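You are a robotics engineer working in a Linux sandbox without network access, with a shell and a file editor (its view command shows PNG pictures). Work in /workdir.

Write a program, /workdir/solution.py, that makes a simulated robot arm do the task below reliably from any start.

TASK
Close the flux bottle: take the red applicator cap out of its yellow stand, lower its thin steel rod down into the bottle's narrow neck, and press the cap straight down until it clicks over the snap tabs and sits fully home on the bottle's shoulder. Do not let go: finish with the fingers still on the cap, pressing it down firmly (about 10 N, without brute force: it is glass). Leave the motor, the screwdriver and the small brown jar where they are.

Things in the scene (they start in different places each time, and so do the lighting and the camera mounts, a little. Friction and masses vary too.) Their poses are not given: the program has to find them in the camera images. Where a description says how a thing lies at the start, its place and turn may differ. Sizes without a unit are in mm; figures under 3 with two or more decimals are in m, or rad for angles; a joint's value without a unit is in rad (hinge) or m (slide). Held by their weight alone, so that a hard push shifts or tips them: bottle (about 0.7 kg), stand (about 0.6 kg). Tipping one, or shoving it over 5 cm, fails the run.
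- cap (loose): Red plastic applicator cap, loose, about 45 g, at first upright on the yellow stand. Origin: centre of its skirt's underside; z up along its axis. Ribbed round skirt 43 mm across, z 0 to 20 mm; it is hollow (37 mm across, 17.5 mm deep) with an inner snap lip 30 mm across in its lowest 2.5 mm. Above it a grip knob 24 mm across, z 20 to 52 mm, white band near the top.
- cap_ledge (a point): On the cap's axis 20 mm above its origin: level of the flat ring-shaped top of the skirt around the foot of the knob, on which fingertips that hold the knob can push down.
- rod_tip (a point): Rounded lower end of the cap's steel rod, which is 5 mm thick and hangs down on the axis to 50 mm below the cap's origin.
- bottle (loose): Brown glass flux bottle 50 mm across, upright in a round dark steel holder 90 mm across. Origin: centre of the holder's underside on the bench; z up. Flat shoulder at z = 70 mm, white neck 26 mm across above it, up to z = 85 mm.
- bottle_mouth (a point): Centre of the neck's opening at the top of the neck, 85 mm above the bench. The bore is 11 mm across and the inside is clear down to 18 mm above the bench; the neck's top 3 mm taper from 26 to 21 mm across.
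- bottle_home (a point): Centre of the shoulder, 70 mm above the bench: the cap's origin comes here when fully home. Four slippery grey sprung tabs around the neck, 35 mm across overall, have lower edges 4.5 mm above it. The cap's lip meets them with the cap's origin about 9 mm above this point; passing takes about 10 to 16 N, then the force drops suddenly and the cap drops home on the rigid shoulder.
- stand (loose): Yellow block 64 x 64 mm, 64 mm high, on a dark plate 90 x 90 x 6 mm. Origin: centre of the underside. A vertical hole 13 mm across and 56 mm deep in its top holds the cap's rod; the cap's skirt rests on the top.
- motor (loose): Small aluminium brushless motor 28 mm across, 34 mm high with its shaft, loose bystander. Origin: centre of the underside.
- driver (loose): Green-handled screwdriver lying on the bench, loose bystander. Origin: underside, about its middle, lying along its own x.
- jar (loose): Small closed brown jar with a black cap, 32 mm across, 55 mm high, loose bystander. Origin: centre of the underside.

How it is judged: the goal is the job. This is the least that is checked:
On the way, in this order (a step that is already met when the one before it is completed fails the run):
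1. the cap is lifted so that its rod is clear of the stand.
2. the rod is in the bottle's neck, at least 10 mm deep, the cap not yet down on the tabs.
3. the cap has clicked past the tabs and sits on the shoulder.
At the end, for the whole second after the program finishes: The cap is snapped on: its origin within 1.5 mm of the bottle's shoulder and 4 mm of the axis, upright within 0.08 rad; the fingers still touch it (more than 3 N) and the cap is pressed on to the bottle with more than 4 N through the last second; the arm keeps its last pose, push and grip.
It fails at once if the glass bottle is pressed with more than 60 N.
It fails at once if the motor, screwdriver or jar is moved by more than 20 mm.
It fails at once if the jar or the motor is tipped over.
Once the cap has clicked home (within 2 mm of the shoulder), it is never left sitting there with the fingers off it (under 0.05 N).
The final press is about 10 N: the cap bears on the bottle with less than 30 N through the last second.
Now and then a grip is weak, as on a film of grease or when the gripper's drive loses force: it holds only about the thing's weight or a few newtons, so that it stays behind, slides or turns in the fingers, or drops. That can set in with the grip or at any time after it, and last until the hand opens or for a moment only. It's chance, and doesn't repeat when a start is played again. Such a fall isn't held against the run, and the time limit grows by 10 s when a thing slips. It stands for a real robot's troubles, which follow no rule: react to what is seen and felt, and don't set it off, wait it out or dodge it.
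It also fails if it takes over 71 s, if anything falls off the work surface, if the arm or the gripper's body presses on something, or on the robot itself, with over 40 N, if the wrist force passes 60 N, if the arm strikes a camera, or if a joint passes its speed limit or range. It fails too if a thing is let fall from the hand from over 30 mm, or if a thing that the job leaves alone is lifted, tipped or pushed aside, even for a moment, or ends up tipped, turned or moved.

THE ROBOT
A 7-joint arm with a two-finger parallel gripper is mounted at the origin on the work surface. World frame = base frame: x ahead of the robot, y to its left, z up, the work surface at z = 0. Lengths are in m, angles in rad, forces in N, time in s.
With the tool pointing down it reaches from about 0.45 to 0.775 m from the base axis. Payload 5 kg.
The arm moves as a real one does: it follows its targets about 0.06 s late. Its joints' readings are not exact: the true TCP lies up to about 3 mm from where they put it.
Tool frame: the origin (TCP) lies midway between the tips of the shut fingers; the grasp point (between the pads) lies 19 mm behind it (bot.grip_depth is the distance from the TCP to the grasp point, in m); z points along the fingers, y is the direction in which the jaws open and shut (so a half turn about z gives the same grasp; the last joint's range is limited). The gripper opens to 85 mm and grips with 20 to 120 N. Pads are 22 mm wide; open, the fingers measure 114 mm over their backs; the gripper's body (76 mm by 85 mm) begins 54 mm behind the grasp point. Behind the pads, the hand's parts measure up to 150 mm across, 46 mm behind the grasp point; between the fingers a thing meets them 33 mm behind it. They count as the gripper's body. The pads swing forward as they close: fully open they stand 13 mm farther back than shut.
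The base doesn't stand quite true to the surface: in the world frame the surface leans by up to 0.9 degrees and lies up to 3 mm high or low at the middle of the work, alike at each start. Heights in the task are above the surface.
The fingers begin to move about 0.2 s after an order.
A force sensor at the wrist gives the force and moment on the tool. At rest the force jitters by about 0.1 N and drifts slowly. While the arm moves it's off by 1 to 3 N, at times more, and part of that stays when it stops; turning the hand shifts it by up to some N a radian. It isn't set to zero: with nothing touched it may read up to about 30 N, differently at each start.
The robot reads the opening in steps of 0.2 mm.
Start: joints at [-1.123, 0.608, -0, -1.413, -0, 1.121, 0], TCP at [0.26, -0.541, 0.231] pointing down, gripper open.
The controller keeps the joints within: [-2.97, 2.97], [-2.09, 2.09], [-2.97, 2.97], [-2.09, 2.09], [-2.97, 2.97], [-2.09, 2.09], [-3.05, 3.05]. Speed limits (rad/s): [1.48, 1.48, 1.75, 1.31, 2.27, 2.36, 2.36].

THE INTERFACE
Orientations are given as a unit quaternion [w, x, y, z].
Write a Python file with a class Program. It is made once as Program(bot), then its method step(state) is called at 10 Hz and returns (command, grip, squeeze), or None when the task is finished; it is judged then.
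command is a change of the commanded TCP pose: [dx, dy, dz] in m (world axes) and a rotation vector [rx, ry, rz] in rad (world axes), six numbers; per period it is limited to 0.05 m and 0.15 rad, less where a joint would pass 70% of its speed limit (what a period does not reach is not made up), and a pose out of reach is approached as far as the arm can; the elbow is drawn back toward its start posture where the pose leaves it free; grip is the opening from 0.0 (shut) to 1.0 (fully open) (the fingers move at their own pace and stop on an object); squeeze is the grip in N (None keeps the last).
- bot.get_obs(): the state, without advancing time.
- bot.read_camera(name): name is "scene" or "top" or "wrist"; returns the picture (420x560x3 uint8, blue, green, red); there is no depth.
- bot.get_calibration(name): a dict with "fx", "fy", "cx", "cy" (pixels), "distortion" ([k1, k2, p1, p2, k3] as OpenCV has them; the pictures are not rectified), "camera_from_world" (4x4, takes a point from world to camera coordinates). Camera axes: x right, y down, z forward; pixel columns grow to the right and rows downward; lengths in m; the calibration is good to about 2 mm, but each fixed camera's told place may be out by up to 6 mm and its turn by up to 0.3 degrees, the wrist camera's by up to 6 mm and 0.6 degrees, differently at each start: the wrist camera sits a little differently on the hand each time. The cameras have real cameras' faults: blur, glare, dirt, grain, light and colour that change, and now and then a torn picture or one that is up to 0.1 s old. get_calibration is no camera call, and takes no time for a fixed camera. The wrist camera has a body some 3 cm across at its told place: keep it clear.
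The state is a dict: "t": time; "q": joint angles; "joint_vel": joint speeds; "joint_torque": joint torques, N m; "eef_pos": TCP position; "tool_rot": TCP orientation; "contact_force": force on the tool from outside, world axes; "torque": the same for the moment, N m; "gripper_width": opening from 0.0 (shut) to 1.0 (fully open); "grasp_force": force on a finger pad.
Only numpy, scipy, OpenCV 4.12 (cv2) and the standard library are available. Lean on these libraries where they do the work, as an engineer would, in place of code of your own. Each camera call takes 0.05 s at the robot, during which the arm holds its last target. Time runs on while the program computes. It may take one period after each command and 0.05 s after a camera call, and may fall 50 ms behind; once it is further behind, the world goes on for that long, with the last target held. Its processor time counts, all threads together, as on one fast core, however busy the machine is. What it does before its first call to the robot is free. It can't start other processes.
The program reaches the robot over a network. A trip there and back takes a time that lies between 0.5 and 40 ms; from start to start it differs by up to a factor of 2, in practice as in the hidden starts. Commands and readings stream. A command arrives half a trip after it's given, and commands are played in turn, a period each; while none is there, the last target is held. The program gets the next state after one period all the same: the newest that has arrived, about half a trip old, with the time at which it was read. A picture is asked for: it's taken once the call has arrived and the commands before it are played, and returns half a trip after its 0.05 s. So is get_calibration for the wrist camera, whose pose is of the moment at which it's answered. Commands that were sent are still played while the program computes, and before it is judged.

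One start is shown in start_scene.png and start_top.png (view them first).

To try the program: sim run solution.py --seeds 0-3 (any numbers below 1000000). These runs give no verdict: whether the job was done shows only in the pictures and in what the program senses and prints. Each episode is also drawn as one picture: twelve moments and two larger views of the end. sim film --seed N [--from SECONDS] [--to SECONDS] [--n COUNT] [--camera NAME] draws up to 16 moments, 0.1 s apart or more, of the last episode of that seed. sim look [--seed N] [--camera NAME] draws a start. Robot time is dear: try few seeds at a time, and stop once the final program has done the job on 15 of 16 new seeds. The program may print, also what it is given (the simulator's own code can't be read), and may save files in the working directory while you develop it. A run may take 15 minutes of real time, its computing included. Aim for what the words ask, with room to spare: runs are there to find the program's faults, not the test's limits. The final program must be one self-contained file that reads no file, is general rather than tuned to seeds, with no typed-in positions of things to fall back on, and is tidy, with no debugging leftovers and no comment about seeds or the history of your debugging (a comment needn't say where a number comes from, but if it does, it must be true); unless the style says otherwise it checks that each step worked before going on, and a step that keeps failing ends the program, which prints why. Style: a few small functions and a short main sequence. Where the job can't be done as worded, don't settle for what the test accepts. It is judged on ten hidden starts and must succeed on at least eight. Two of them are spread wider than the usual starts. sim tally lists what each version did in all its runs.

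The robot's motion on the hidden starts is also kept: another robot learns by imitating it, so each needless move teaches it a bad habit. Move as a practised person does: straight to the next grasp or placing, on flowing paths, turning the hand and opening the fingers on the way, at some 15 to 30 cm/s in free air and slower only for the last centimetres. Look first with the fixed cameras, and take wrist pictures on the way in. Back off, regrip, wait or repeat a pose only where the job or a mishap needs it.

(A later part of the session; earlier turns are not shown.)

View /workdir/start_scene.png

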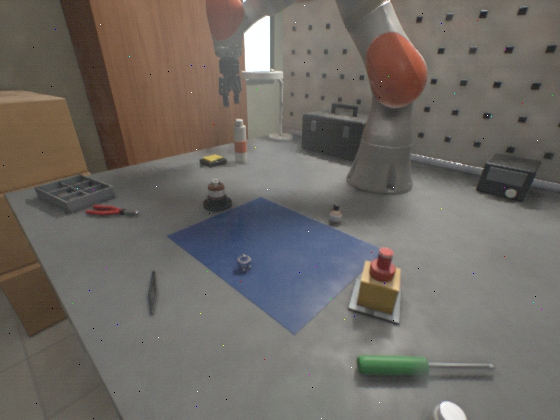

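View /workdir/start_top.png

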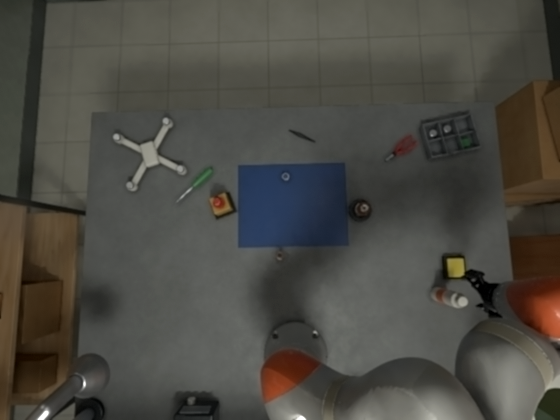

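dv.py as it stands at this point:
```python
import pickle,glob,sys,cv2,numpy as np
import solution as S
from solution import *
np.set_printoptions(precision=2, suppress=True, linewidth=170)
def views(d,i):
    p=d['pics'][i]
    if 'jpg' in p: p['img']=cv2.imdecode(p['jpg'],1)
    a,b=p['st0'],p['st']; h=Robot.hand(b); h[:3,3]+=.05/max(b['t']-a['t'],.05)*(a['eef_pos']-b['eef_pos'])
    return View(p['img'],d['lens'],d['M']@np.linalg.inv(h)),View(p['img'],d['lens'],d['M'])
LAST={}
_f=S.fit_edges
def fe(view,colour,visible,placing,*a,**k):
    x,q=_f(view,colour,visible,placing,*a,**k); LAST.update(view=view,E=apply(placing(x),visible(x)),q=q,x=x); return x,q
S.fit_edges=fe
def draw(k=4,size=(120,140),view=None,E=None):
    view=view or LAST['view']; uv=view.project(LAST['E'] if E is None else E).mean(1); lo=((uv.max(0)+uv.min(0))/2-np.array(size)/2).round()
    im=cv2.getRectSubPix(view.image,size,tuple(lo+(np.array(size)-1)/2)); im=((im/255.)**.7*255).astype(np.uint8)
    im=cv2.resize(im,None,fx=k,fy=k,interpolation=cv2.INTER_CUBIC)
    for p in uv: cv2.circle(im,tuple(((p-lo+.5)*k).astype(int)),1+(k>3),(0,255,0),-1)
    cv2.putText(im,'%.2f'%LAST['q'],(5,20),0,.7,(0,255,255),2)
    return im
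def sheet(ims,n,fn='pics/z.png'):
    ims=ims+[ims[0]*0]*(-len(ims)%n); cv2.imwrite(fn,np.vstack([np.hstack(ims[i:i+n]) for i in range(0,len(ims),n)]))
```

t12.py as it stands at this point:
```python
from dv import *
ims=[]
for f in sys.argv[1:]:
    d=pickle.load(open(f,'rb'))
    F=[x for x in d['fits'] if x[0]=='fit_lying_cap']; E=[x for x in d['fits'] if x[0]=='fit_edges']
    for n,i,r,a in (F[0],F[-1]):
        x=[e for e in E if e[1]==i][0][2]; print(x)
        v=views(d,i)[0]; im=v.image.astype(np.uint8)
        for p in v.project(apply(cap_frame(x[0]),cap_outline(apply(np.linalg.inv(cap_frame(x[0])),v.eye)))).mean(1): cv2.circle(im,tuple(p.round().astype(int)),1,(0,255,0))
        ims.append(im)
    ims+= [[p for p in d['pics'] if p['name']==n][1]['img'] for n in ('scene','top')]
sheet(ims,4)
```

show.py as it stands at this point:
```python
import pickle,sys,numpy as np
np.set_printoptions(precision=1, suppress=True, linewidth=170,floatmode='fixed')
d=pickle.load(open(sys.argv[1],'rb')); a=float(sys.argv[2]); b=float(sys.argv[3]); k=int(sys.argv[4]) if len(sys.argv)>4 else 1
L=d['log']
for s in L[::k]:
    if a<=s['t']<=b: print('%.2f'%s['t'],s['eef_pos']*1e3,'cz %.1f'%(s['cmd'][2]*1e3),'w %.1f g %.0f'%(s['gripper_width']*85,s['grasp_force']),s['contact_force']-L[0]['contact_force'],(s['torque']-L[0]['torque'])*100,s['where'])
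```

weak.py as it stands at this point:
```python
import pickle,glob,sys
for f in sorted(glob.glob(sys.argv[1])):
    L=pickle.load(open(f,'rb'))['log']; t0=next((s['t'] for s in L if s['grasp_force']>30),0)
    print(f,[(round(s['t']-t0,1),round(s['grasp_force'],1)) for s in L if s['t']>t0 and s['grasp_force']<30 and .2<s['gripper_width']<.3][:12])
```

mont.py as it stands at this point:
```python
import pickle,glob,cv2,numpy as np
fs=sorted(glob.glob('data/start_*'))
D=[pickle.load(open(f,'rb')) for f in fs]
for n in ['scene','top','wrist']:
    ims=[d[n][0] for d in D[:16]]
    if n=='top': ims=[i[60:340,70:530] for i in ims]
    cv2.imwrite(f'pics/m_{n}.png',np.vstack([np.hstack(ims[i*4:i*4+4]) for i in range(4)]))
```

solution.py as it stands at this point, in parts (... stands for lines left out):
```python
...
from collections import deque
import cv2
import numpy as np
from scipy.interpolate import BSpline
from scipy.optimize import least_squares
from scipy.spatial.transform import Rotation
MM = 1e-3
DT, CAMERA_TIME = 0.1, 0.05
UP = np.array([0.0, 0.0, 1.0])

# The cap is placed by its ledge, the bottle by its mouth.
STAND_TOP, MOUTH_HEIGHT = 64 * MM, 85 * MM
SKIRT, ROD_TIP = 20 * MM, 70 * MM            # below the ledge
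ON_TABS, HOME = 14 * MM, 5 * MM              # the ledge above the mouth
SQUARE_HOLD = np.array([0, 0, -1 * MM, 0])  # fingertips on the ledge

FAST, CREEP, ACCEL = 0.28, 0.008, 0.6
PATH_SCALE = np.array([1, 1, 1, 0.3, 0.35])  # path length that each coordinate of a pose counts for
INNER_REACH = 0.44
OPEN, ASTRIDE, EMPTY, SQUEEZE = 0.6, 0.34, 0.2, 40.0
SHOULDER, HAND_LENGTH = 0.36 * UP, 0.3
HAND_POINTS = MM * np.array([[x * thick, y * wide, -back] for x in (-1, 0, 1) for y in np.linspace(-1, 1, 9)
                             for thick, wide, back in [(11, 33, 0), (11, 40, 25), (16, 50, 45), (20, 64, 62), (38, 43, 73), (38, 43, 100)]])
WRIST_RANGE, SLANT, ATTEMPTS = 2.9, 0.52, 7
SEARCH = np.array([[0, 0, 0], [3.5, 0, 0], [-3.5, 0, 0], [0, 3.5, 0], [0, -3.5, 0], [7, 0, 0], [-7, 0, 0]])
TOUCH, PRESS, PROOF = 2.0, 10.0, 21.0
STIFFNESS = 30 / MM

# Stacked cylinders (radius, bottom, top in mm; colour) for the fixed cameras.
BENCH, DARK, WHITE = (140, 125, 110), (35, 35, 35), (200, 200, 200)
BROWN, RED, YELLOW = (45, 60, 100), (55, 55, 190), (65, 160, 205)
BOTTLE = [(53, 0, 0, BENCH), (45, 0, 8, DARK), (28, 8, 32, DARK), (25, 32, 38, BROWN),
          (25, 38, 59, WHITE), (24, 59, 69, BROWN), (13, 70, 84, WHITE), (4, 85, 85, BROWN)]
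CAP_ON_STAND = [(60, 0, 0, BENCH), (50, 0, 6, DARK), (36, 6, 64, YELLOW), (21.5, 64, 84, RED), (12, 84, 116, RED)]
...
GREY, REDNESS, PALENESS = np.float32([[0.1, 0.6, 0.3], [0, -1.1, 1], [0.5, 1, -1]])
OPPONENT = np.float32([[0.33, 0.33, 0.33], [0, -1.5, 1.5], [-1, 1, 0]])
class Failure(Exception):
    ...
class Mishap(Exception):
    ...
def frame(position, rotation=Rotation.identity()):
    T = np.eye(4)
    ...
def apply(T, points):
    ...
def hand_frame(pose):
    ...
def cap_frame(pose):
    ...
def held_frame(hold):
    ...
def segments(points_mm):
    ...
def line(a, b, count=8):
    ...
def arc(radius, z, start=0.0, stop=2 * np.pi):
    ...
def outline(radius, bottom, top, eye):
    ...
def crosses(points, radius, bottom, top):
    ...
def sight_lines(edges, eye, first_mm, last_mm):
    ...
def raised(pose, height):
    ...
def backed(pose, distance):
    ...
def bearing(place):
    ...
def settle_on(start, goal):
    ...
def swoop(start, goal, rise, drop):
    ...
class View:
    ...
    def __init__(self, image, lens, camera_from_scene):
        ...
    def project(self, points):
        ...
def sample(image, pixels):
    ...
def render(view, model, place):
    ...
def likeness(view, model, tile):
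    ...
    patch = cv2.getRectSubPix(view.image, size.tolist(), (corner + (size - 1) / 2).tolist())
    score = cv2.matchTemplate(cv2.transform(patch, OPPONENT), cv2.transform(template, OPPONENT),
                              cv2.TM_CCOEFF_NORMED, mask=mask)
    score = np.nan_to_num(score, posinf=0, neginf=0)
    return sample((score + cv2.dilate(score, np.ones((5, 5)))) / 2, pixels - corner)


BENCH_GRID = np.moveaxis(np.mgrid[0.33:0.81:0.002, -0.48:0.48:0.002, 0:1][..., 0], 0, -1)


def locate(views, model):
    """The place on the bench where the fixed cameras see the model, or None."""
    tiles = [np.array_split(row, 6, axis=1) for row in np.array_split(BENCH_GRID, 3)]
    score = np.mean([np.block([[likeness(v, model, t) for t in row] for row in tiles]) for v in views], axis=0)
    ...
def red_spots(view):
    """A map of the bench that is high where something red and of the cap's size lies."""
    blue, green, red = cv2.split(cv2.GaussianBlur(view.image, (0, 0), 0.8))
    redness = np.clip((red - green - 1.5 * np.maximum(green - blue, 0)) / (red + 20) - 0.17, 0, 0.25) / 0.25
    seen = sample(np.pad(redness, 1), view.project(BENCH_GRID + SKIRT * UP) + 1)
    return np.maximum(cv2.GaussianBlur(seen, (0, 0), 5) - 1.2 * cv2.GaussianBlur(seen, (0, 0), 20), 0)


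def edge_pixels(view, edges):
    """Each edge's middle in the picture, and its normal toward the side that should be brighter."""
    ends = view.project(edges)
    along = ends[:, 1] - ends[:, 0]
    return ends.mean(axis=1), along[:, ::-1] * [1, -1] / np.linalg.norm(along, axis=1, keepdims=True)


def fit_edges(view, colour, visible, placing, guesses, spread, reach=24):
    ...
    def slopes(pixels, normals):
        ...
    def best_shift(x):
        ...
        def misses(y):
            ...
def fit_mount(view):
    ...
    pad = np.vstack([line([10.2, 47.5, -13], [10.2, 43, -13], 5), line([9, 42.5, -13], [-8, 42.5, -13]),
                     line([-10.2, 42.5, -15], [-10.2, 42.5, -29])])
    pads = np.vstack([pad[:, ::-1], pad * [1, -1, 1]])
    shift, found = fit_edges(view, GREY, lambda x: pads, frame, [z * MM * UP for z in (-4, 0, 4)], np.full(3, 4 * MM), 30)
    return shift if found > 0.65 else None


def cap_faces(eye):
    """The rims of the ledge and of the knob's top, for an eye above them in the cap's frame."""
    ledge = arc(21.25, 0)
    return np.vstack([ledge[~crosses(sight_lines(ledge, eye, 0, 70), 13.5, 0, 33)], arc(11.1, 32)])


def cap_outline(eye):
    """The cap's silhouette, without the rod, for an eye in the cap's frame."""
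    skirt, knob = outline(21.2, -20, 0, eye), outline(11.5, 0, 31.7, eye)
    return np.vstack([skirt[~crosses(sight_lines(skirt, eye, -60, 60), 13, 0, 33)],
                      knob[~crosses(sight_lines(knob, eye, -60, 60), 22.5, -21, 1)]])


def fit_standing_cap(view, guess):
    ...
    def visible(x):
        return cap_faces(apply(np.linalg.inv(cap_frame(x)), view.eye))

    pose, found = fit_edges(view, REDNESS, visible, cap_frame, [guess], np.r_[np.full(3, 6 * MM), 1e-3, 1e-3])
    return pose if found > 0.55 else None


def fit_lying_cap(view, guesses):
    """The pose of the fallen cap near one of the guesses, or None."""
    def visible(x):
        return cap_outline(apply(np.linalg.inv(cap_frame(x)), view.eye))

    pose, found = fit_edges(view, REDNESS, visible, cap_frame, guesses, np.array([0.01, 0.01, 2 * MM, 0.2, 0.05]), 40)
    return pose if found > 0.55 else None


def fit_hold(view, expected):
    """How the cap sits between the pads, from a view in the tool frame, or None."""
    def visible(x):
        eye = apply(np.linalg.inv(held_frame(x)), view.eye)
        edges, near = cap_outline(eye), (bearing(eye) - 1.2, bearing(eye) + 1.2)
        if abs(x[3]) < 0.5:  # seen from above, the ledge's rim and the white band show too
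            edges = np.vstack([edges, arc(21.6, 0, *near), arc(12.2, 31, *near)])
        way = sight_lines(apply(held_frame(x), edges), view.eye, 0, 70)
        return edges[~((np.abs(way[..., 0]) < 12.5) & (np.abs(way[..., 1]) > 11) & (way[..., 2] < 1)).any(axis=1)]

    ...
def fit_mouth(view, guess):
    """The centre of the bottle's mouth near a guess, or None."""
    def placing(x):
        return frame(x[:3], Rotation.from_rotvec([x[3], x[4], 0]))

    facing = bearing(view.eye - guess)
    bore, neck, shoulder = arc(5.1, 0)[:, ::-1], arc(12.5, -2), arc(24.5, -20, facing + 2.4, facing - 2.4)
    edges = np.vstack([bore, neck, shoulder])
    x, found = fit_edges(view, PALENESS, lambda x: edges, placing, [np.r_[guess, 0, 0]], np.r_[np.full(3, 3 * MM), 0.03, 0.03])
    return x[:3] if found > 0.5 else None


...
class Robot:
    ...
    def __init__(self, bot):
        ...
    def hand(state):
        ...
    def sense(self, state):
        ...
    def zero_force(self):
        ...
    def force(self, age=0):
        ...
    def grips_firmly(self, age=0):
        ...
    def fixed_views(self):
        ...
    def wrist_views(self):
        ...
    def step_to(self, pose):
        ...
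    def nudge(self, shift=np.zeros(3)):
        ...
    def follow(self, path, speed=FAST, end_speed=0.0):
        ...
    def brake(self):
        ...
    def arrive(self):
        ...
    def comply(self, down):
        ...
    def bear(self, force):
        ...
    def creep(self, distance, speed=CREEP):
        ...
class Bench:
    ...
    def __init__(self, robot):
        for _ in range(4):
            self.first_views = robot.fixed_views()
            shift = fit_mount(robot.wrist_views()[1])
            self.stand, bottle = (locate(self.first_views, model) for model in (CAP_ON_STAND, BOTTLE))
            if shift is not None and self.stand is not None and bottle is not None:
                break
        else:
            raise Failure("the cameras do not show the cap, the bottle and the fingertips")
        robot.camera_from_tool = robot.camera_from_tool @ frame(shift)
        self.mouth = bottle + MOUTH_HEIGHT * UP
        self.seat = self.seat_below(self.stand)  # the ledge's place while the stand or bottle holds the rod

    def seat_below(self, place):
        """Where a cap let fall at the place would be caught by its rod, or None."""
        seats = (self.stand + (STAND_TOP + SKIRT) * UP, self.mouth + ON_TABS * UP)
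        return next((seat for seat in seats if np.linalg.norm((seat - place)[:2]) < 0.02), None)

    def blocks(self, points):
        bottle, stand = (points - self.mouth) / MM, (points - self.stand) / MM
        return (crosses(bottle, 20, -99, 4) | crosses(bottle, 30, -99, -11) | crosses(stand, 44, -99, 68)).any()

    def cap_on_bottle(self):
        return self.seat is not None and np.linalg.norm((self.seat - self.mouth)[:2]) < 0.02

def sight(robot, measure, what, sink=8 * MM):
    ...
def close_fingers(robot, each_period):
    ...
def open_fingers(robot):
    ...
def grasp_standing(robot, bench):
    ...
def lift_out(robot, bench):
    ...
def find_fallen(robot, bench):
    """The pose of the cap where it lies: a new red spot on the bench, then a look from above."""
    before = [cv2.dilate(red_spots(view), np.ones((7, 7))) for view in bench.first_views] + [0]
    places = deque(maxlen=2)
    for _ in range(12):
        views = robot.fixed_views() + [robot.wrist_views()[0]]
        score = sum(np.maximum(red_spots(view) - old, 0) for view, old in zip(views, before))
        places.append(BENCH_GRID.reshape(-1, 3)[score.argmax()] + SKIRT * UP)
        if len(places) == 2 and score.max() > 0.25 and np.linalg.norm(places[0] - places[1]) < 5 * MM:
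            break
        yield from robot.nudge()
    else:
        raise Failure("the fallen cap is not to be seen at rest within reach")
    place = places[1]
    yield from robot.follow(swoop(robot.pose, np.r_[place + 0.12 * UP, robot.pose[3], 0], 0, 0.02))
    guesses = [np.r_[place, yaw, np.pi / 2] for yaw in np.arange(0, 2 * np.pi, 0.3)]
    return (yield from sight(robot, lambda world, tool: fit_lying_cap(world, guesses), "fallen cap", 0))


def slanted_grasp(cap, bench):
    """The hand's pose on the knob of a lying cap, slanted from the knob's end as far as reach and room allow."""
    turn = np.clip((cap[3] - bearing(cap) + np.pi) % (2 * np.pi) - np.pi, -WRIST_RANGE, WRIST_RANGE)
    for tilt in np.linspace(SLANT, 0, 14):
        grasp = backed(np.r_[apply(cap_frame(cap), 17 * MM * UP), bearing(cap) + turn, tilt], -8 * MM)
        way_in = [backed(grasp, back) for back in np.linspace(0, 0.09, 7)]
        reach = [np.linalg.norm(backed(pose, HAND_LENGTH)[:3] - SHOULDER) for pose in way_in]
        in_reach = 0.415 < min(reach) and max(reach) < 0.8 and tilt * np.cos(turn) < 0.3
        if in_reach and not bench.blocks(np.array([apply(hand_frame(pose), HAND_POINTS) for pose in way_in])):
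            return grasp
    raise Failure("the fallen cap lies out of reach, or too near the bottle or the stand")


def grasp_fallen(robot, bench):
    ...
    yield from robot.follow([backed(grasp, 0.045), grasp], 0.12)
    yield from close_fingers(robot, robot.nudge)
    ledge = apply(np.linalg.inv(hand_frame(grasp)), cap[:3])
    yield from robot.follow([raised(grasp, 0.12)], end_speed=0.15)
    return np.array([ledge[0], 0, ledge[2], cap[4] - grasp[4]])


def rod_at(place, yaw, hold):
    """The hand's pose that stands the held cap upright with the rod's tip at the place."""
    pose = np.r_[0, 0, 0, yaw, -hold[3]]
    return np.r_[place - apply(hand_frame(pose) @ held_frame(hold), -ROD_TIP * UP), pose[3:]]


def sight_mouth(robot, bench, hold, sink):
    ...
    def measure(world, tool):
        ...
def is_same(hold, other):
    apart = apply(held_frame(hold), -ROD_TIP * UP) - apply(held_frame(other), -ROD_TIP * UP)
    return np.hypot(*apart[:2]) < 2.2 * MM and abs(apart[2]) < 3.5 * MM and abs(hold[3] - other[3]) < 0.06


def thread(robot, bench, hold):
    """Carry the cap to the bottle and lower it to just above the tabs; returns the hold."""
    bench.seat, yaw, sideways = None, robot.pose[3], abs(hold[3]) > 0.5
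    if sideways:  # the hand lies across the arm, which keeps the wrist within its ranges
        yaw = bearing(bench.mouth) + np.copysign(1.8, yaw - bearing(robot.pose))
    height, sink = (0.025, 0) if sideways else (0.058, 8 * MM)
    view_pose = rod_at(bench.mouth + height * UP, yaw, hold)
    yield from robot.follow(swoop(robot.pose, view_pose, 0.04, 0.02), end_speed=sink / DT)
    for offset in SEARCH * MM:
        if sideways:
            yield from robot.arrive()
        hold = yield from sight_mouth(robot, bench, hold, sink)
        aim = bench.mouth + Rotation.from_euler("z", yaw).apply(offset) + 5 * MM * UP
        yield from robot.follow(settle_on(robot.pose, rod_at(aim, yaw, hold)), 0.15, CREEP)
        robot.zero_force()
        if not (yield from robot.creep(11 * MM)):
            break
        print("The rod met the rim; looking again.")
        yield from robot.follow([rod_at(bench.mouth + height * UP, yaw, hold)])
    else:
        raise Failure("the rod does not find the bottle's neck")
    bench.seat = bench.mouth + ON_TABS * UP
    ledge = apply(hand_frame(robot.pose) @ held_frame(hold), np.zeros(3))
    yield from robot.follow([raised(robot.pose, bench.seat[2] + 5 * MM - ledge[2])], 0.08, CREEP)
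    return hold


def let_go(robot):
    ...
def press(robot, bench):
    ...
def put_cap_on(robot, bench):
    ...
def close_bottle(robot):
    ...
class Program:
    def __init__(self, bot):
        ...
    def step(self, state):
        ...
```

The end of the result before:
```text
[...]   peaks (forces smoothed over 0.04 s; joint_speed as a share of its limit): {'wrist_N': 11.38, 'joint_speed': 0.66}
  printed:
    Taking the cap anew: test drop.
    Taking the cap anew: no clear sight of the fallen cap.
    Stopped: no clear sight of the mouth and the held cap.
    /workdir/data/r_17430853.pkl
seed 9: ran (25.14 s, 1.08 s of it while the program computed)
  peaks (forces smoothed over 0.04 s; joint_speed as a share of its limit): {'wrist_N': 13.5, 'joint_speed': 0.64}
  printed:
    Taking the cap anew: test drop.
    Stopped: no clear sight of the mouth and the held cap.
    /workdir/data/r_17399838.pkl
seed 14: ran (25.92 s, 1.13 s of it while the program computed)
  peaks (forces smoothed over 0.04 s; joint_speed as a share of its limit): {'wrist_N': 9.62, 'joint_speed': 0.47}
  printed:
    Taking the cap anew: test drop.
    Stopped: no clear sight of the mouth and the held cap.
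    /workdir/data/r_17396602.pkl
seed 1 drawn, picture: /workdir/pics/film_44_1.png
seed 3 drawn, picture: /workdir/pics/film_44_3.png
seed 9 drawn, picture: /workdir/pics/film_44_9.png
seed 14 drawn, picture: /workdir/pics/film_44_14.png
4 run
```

```bash
cd /workdir; sed -i 's/np.array(\[0, 0, -1 \* MM, 0\])  #/np.zeros(4)  #/; s/abs(apart\[2\]) < 3.5 \* MM/abs(apart[2]) < 2 * MM/' solution.py; cat > t12.py <<'E'
from dv import *
ims=[]
def full(E=None):
    im=LAST['view'].image.astype(np.uint8)
    for p in LAST['view'].project(LAST['E']).mean(1): cv2.circle(im,tuple(p.round().astype(int)),1,(0,255,0),-1)
    cv2.putText(im,'%.2f'%LAST['q'],(5,20),0,.7,(0,255,255),2); return im
for f in sys.argv[1:]:
    d=pickle.load(open(f,'rb')); print(f)
    F=[x for x in d['fits'] if x[0]=='fit_lying_cap']
    for n,i,r,a in F: fit_lying_cap(views(d,i)[0],a[0]); print(i,len(a[0]),LAST['x']*[1e3,1e3,1e3,1,1],round(LAST['q'],2))
    for n,i,r,a in (F[0],F[-1]):
        fit_lying_cap(views(d,i)[0],a[0]); ims.append(full())
    for nm,k in (('fit_hold',1),('fit_mouth',0)):
        F=[x for x in d['fits'] if x[0]==nm]
        if F: n,i,r,a=F[0]; getattr(S,nm)(views(d,i)[k],a[0]); print(nm,a[0]*1e3,LAST['x']*1e3,LAST['q']); ims.append(full())
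        else: ims.append(ims[-1]*0)
sheet(ims,4)
E
python3 t12.py data/r_17380740.pkl data/r_17430853.pkl data/r_17399838.pkl data/r_17396602.pkl
```

View /workdir/pics/z.png

```text
Traceback (most recent call last):
  File "/workdir/t12.py", line 8, in <module>
    d=pickle.load(open(f,'rb')); print(f)
ModuleNotFoundError: No module named 'program'
```

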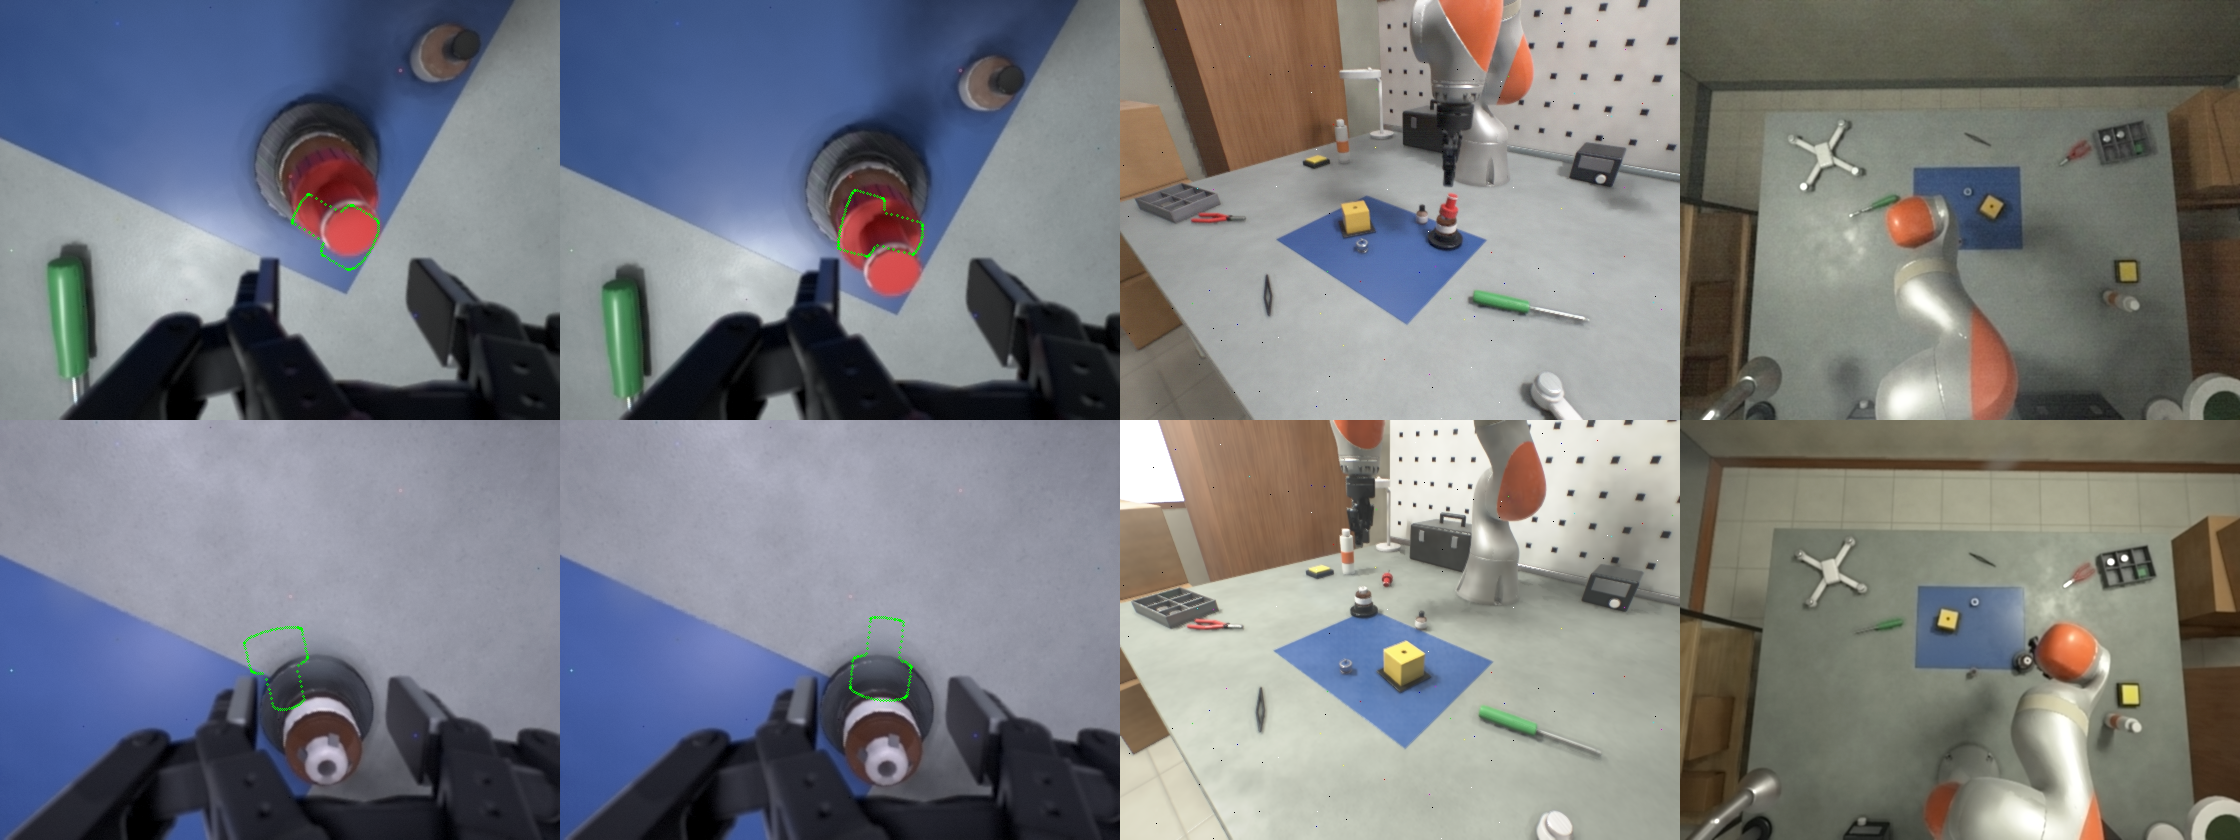

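```bash
cd /workdir; echo "sys.modules['program']=S" >> dv.py; sed -i 's/^import pickle,sys,numpy as np/from dv import */' show.py;  sed -i 's/^import pickle,glob,sys/from dv import */' weak.py; python3 t12.py data/r_17380740.pkl data/r_17430853.pkl data/r_17399838.pkl data/r_17396602.pkl
```

View /workdir/pics/z.png

```text
data/r_17380740.pkl
11 21 [589.33 -48.12   0.35   1.55   1.76] 0.67
12 21 [589.87 -48.6    2.24   1.54   1.87] 0.56
13 21 [589.53 -45.43   6.06   1.49   1.61] 0.44
14 21 [589.14 -44.15   9.23   1.49   1.57] 0.43
15 21 [589.77 -48.89   1.75   1.54   1.89] 0.61
16 21 [589.24 -44.9    7.12   1.52   1.59] 0.45
17 21 [589.29 -44.75   7.55   1.51   1.58] 0.46
18 21 [589.72 -48.38   0.28   1.54   1.78] 0.58
25 21 [588.08 -47.51  16.03   1.55   1.88] 0.75
26 21 [588.08 -47.38  17.24   1.56   1.87] 0.75
data/r_17430853.pkl
11 21 [458.75  95.7    4.04   5.45   1.65] 0.53
12 21 [457.75  97.04   9.61   5.46   2.  ] 0.82
13 1 [460.48  92.87  -1.11   5.48   1.99] 0.5
14 1 [461.01  93.05  11.82   5.47   2.06] 0.5
15 1 [461.15  92.95  13.35   5.48   2.07] 0.47
16 1 [460.68  92.94   1.9    5.48   2.02] 0.43
17 1 [461.07  92.98  12.07   5.48   2.06] 0.51
18 1 [461.18  92.94  14.65   5.48   2.09] 0.58
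19 1 [461.11  92.94  13.22   5.47   2.08] 0.49
20 1 [461.09  92.93  12.77   5.48   2.08] 0.53
27 21 [458.73  96.29  15.7    5.46   1.87] 0.74
28 21 [458.87  96.32  16.22   5.46   1.86] 0.74
29 21 [459.34  96.12  19.23   5.45   1.82] 0.69
30 1 [459.16  95.8   22.13   5.45   1.85] 0.83
31 1 [459.12  95.84  22.42   5.44   1.85] 0.88
fit_hold [  16.98    0.     -7.27 1527.93] [  12.45    2.57   12.65 1480.32] 0.5764705882352941
fit_mouth [508. 286.  85.] [509.06 288.18  78.32  -5.31  25.69] 0.1
data/r_17399838.pkl
11 21 [443.74 222.72  22.3    1.56   1.68] 0.83
12 21 [443.85 222.67  22.67   1.56   1.68] 0.78
13 1 [443.02 225.92  25.71   1.52   1.77] 0.71
14 1 [443.06 226.07  25.25   1.52   1.76] 0.71
fit_hold [  16.05    0.     -2.39 1234.21] [  16.36   -0.05   -1.51 1314.33] 0.7066666666666667
fit_mouth [544. 316.  85.] [535.62 313.7   78.02 -69.6   23.96] 0.23076923076923078
data/r_17396602.pkl
11 21 [623.7  -19.27  15.89   1.41   1.89] 0.76
12 21 [623.31 -18.72  19.37   1.41   1.83] 0.74
13 21 [623.67 -19.25  16.07   1.41   1.89] 0.77
14 1 [623.57 -19.45  20.42   1.4    1.85] 0.79
15 1 [623.54 -19.49  20.23   1.4    1.85] 0.77
fit_hold [  16.95    0.     -6.64 1490.47] [  17.3    -0.37   -6.35 1512.09] 0.6477272727272727
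fit_mouth [598. 304.  85.] [591.22 300.12  92.09   7.36 -50.56] 0.1076923076923077
```

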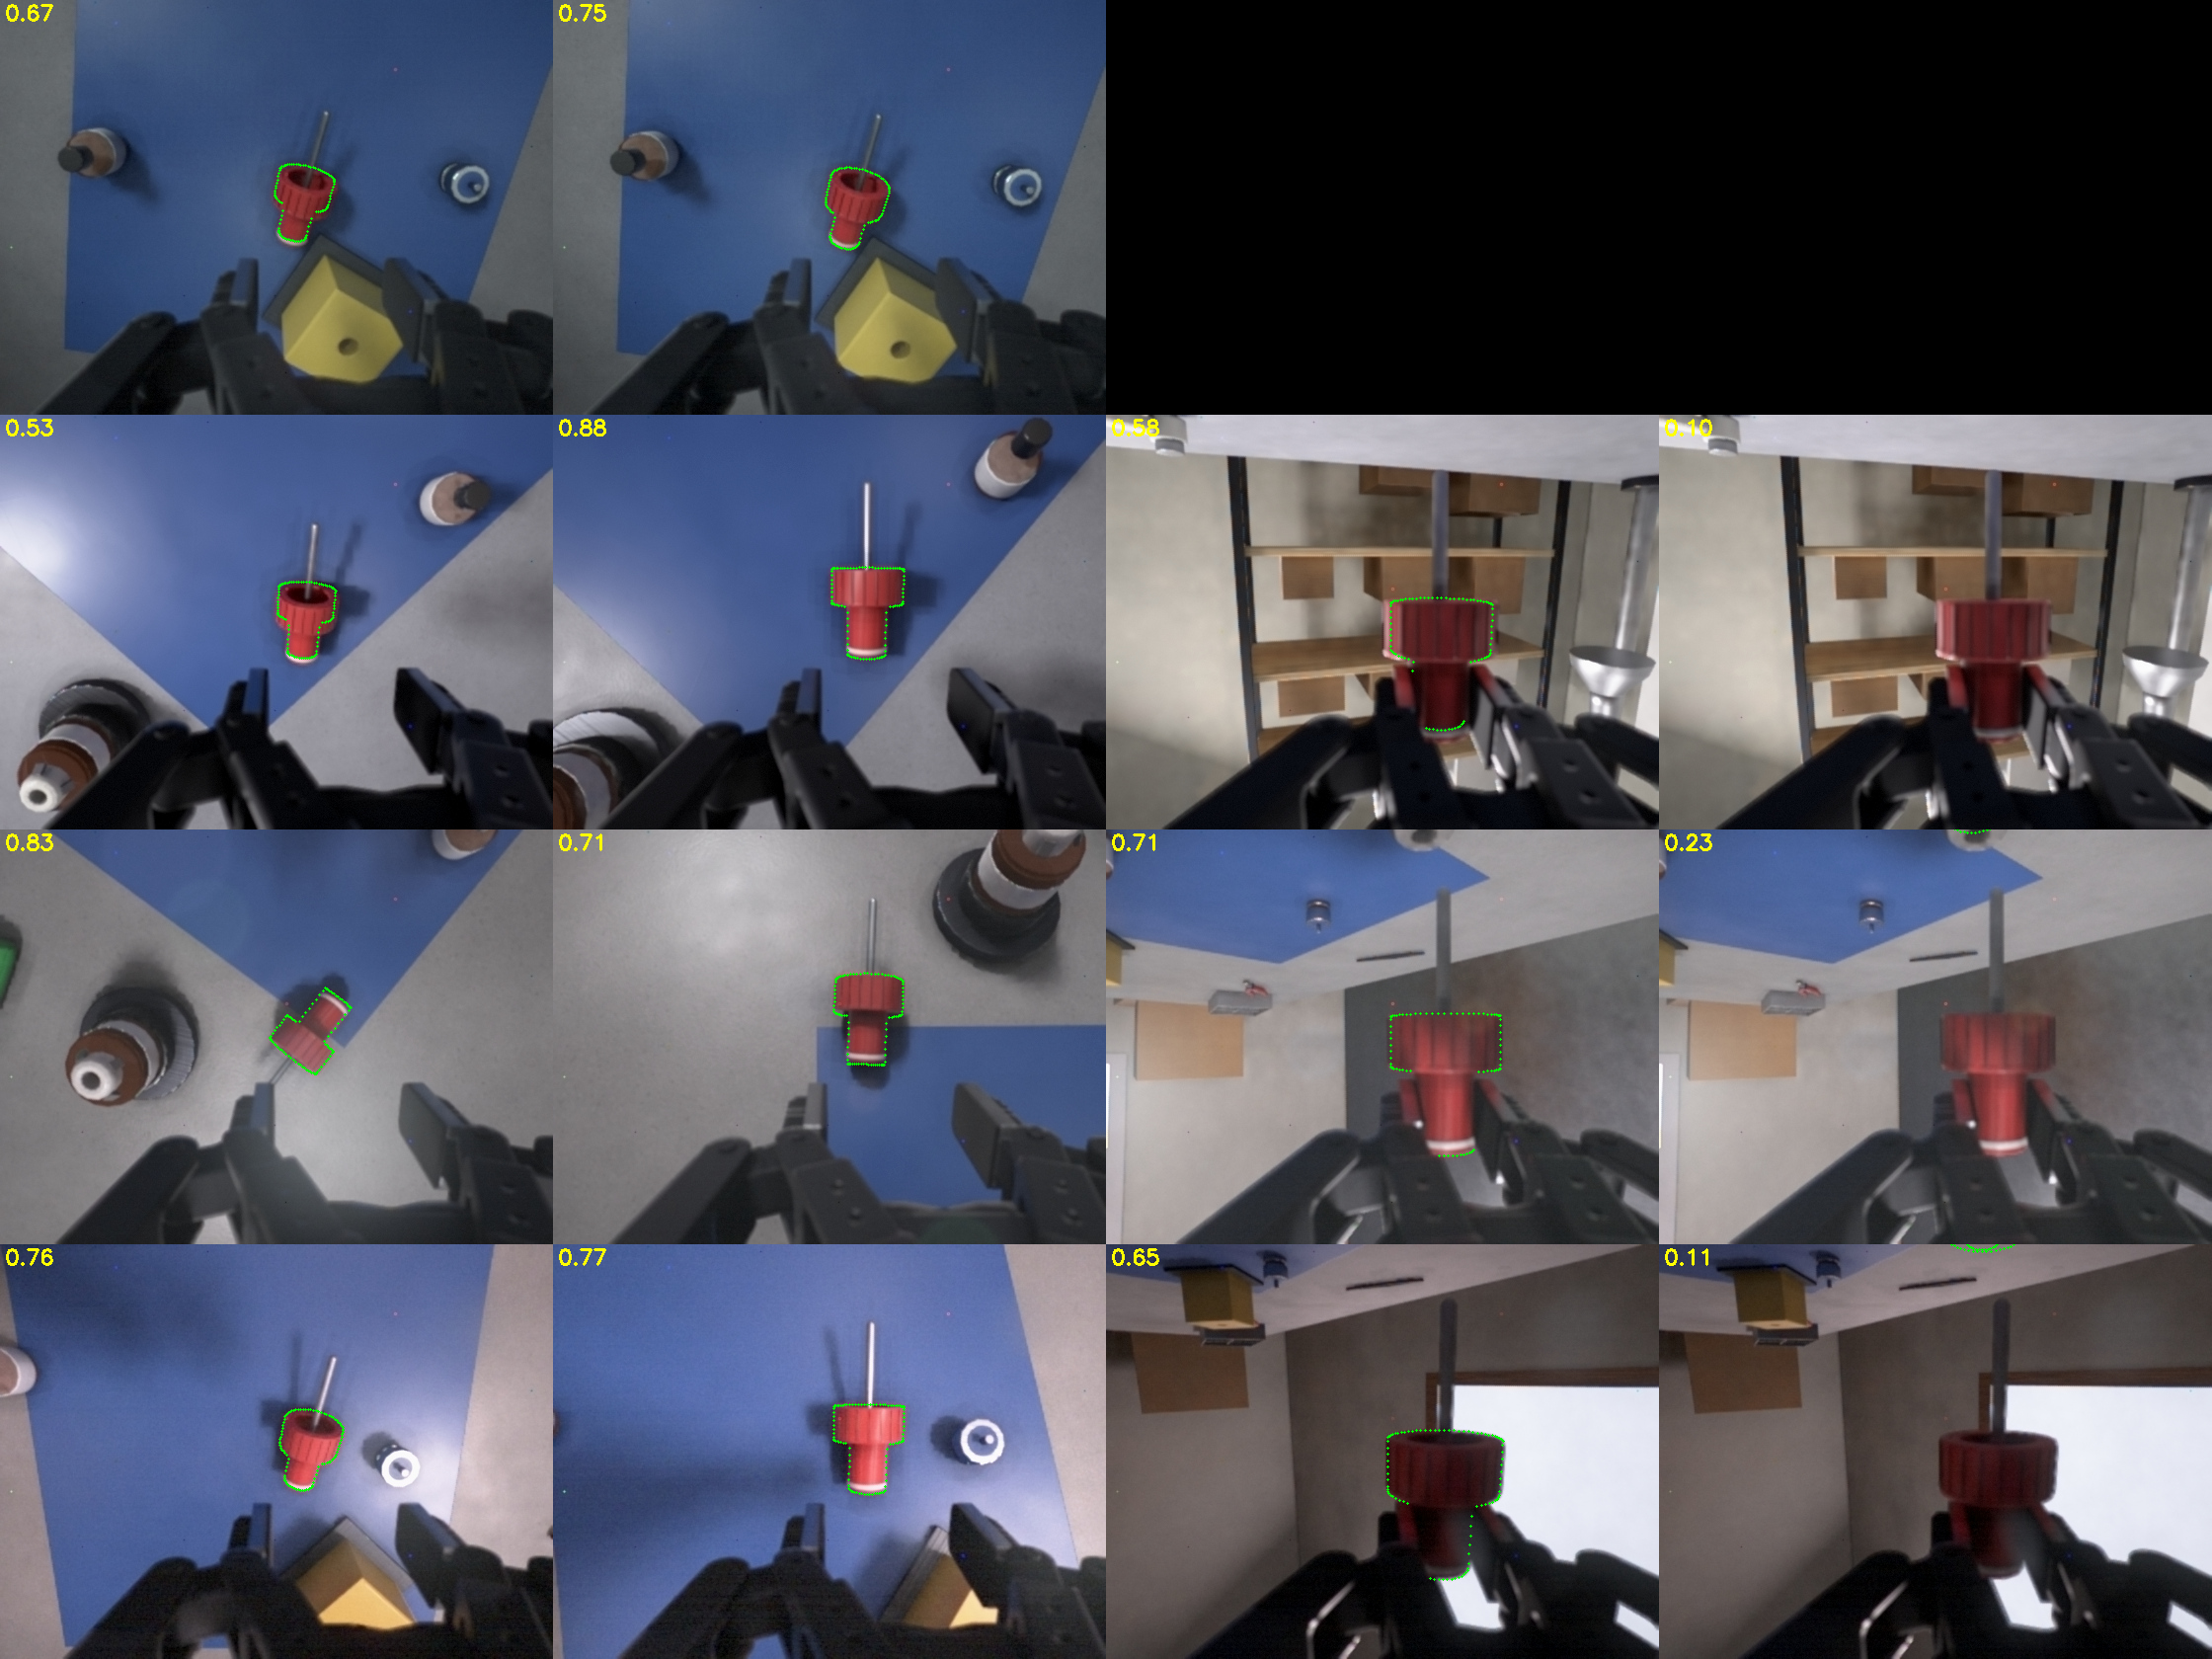

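```bash
cd /workdir; python3 - <<'E'
s=open('solution.py').read()
def rep(a,b):
    global s
    assert a in s,a
    s=s.replace(a,b)
def between(a,b,new):
    global s
    s=s[:s.index(a)]+new+s[s.index(b):]
rep('''def edge_pixels''','''def clutter(view):
    """A map of the bench that is true where some small thing stands out from its surroundings."""
    seen = sample(cv2.GaussianBlur(view.image, (0, 0), 0.8), view.project(BENCH_GRID + 0.02 * UP))
    around = cv2.medianBlur(np.uint8(seen), 45)
    marked = np.uint8(np.abs(seen - around).max(axis=2) > 0.2 * around.max(axis=2) + 4)
    return cv2.dilate(cv2.morphologyEx(marked, cv2.MORPH_OPEN, np.ones((3, 3))), np.ones((9, 9))) > 0


def edge_pixels''')
rep('''    skirt, knob = outline(21.2, -20, 0, eye), outline(11.5, 0, 31.7, eye)
''','''    skirt, knob = outline(21.2, -20, 0, eye), outline(11.5, 0, 31.7, eye)
    if not is_overhead(eye):  # from the side, the red ends at the white band
        knob = outline(11.8, 0, 26.5, np.minimum(eye, [np.inf, np.inf, 0.02]))
''')
rep('''def cap_faces''','''def is_overhead(eye):
    return eye[2] > 0.7 * np.linalg.norm(eye)


def cap_faces''')
rep("if abs(x[3]) < 0.5:  # seen from above,","if is_overhead(eye):  # from above,")
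rep("np.array([0.01, 0.01, 2 * MM, 0.2, 0.05]), 40)","np.array([0.01, 0.01, MM, 0.2, 0.004]), 40)")
rep('''    bore, neck, shoulder = arc(5.1, 0)[:, ::-1], arc(12.5, -2), arc(24.5, -20, facing + 2.4, facing - 2.4)
    edges = np.vstack([bore, neck, shoulder])
''','''    neck, shoulder = arc(12.5, -2), arc(24.5, -20, facing + 2.4, facing - 2.4)
    if not is_overhead(view.eye - guess):
        neck, shoulder = outline(12.6, -15, -2, view.eye - guess), outline(24.8, -26, -17, view.eye - guess)[:, ::-1]
        shoulder = shoulder[~crosses(sight_lines(shoulder, view.eye - guess, 0, 60), 16, -15, 1)]
    edges = np.vstack([arc(5.1, 0)[:, ::-1], neck, shoulder])
''')
rep('''    def blocks(self, points):
''','''    def crowded(self, points):
        """Whether any of the points may touch one of the small things that stood about at the start."""
        if self.clutter is None:
            self.clutter = clutter(self.first_views[1])
        cells = np.int32((points[points[..., 2] < 0.06] - BENCH_GRID[0, 0])[:, :2] / GRID_STEP)
        return self.clutter[tuple(np.clip(cells, 0, np.array(self.clutter.shape) - 1).T)].any()

    def blocks(self, points):
''')
rep("        self.mouth = bottle +","        self.clutter, self.mouth = None, bottle +")
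rep("BENCH_GRID = np.moveaxis(np.mgrid[0.33:0.81:0.002, -0.48:0.48:0.002, 0:1]","GRID_STEP = 2 * MM\nBENCH_GRID = np.moveaxis(np.mgrid[0.33:0.81:GRID_STEP, -0.48:0.48:GRID_STEP, 0:1]")
rep("np.r_[place, yaw, np.pi / 2] for","np.r_[place, yaw, LYING] for")
rep("SLANT, ATTEMPTS = 2.9, 0.52, 7","SLANT, LYING, ATTEMPTS = 2.9, 0.79, 1.86, 7")
between("def slanted_grasp","def rod_at",'''def knob_grasp(cap, tilt):
    """The hand's pose on the knob of a lying cap, slanted from the knob's end."""
    turn = np.clip((cap[3] - bearing(cap) + np.pi) % (2 * np.pi) - np.pi, -WRIST_RANGE, WRIST_RANGE)
    knob = apply(cap_frame(cap), (22 - 7 * tilt / SLANT) * MM * UP)
    return backed(np.r_[knob, bearing(cap) + turn, tilt], -3 * MM)


def can_grasp(bench, cap, tilt):
    """Whether the way to that grasp is within reach, off the wrist's stretched posture, and free."""
    grasp = knob_grasp(cap, tilt)
    way_in = [backed(grasp, back) for back in np.linspace(0, 0.09, 7)]
    reach = [np.linalg.norm(backed(pose, HAND_LENGTH)[:3] - SHOULDER) for pose in way_in]
    if min(reach) < 0.415 or max(reach) > 0.8 or tilt * np.cos(grasp[3] - bearing(grasp)) > 0.3:
        return False
    swept = np.array([apply(hand_frame(pose), HAND_POINTS) for pose in way_in])
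    return not (bench.blocks(swept) or tilt == SLANT and bench.crowded(swept))


def grasp_lying(robot, rough, tilt):
    """Pick the cap up from the bench; returns its pose there and the hold."""
    yield from robot.follow(swoop(robot.pose, backed(knob_grasp(rough, tilt), 0.09), 0, 0.05))
    yield from robot.arrive()
    cap = yield from sight(robot, lambda world, tool: fit_lying_cap(world, [rough]), "fallen cap", 0)
    grasp = knob_grasp(cap, tilt)
    grasp[3] += 2 * np.pi * np.round((robot.pose[3] - grasp[3]) / (2 * np.pi))
    yield from robot.follow([backed(grasp, 0.045), grasp], 0.12)
    yield from close_fingers(robot, robot.nudge)
    ledge = apply(np.linalg.inv(hand_frame(grasp)), cap[:3])
    yield from robot.follow([raised(grasp, 0.1)], end_speed=0.15)
    return cap, np.array([ledge[0], 0, ledge[2], cap[4] - tilt])


def lay_out(robot, bench, cap):
    """Move the lying cap to the nearest free place at which it can be grasped at the full slant."""
    tilt = next((tilt for tilt in (0.25, 0, 0.5) if can_grasp(bench, cap, tilt)), None)
    side = np.copysign(1.9, knob_grasp(cap, 0)[3] - bearing(cap))
    places = [np.array([r * np.cos(a), r * np.sin(a), cap[2], a + turn, LYING])
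              for r in (0.5, 0.55, 0.6) for a in np.arange(-0.7, 0.71, 0.07) for turn in (side, -side)]
    places.sort(key=lambda place: np.linalg.norm(knob_grasp(place, 0) - knob_grasp(cap, 0)))
    room = np.vstack([arc(r, 0)[:, 0] for r in (20, 40, 60)]) - 0.015 * UP
    place = next((p for p in places if can_grasp(bench, p, SLANT) and not bench.crowded(room + apply(cap_frame(p), -0.015 * UP))), None)
    if tilt is None or place is None:
        raise Failure("the fallen cap lies out of reach, or too near the bottle or the stand")
    cap, _ = yield from grasp_lying(robot, cap, tilt)
    place[2] = cap[2]
    yield from robot.follow(swoop(robot.pose, raised(knob_grasp(place, tilt), 0.04), 0.02, 0.09), end_speed=0.05)
    yield from robot.arrive()
    yield from robot.follow([raised(knob_grasp(place, tilt), 6 * MM)], 0.15, CREEP)
    robot.zero_force()
    yield from robot.creep(12 * MM)
    yield from let_go(robot)
    return (yield from sight_lying(robot, place[:3]))


def grasp_fallen(robot, bench):
    """Take the fallen cap so that the hand can stand it upright; returns the hold."""
    cap = yield from sight_lying(robot, (yield from find_fallen(robot, bench)))
    if not can_grasp(bench, cap, SLANT):
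        cap = yield from lay_out(robot, bench, cap)
    if not can_grasp(bench, cap, SLANT):
        raise Mishap("the cap rolled away")
    return (yield from grasp_lying(robot, cap, SLANT))[1]


''')
between("    place = places[1]","def knob_grasp",'''    return places[1]


def sight_lying(robot, place):
    """Look from above at the cap that lies near the place; returns its pose."""
    above = np.r_[place[:2] * np.clip(np.hypot(*place[:2]), 0.43, 0.76) / np.hypot(*place[:2]), 0.14, robot.pose[3], 0]
    yield from robot.follow(swoop(robot.pose, above, 0, 0.02))
    guesses = [np.r_[place, yaw, LYING] for yaw in np.arange(0, 2 * np.pi, 0.3)]
    return (yield from sight(robot, lambda world, tool: fit_lying_cap(world, guesses), "fallen cap", 0))


''')
rep('"""The pose of the cap where it lies: a new red spot on the bench, then a look from above."""','"""Where a new red spot has come to rest on the bench."""')
between("    height, sink = (0.025","    for offset in SEARCH",'''    aside = Rotation.from_euler("z", yaw)
    viewpoint, sink = (aside.apply([0.04, 0, 0.02]), 0) if sideways else (0.058 * UP, 8 * MM)
    yield from robot.follow(swoop(robot.pose, rod_at(bench.mouth + viewpoint, yaw, hold), 0.04 + 0.06 * sideways, 0.02 + 0.04 * sideways),
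                            end_speed=sink / DT)
''')
rep('Rotation.from_euler("z", yaw).apply(offset)','aside.apply(offset)')
rep("robot.follow([rod_at(bench.mouth + height * UP, yaw, hold)])","robot.follow([raised(robot.pose, 0.015), rod_at(bench.mouth + viewpoint, yaw, hold)])")
open('solution.py','w').write(s)
E
cat > t13.py <<'E'
from dv import *
ims=[]
for f in sorted(glob.glob('data/start_*')):
    d=pickle.load(open(f,'rb')); v=View(d['top'][0],d['top'][1],d['top'][1]['camera_from_world'])
    im=sample(d['top'][0],v.project(BENCH_GRID+.02*UP)); cv2.drawContours(im,cv2.findContours(np.uint8(clutter(v)),0,1)[0],-1,(0,0,255)); ims.append(im)
sheet(ims,4,'pics/z2.png')
E
python3 t13.py; cat solution.py harness.txt drop.txt > dev.py; sim run dev.py --seeds 1,3,9,14
```

View /workdir/pics/z2.png

```text
seed 1: ran (45.02 s, 1.32 s of it while the program computed)
  peaks (forces smoothed over 0.04 s; joint_speed as a share of its limit): {'wrist_N': 14.38, 'joint_speed': 0.55}
  printed:
    Taking the cap anew: test drop.
    Taking the cap anew: the cap is in the bottle, but not held squarely.
    The cap is home and pressed down.
    /workdir/data/r_17806684.pkl
seed 3: ran (56.48 s, 6.98 s of it while the program computed)
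  peaks (forces smoothed over 0.04 s; joint_speed as a share of its limit): {'wrist_N': 11.21, 'joint_speed': 0.66}
  printed:
    Taking the cap anew: test drop.
    Taking the cap anew: the cap is in the bottle, but not held squarely.
    Taking the cap anew: no clear sight of the cap.
    Taking the cap anew: no clear sight of the fallen cap.
    Taking the cap anew: no clear sight of the fallen cap.
    Taking the cap anew: no clear sight of the fallen cap.
    Taking the cap anew: no clear sight of the fallen cap.
    Stopped: the cap is not on after 7 attempts.
    /workdir/data/r_17905060.pkl
seed 9: ran (46.72 s, 1.36 s of it while the program computed)
  peaks (forces smoothed over 0.04 s; joint_speed as a share of its limit): {'wrist_N': 12.92, 'joint_speed': 0.62}
  printed:
    Taking the cap anew: test drop.
    Taking the cap anew: the cap is in the bottle, but not held squarely.
    The cap is home and pressed down.
    /workdir/data/r_17800874.pkl
seed 14: ran (50.68 s, 1.53 s of it while the program computed)
  peaks (forces smoothed over 0.04 s; joint_speed as a share of its limit): {'wrist_N': 13.43, 'joint_speed': 0.54}
  printed:
    Taking the cap anew: test drop.
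    The rod met the rim; looking again.
    Taking the cap anew: the cap is in the bottle, but not held squarely.
    The cap is home and pressed down.
    /workdir/data/r_17814810.pkl
seed 1 drawn, picture: /workdir/pics/film_48_1.png
seed 3 drawn, picture: /workdir/pics/film_48_3.png
seed 9 drawn, picture: /workdir/pics/film_48_9.png
seed 14 drawn, picture: /workdir/pics/film_48_14.png
4 run
```

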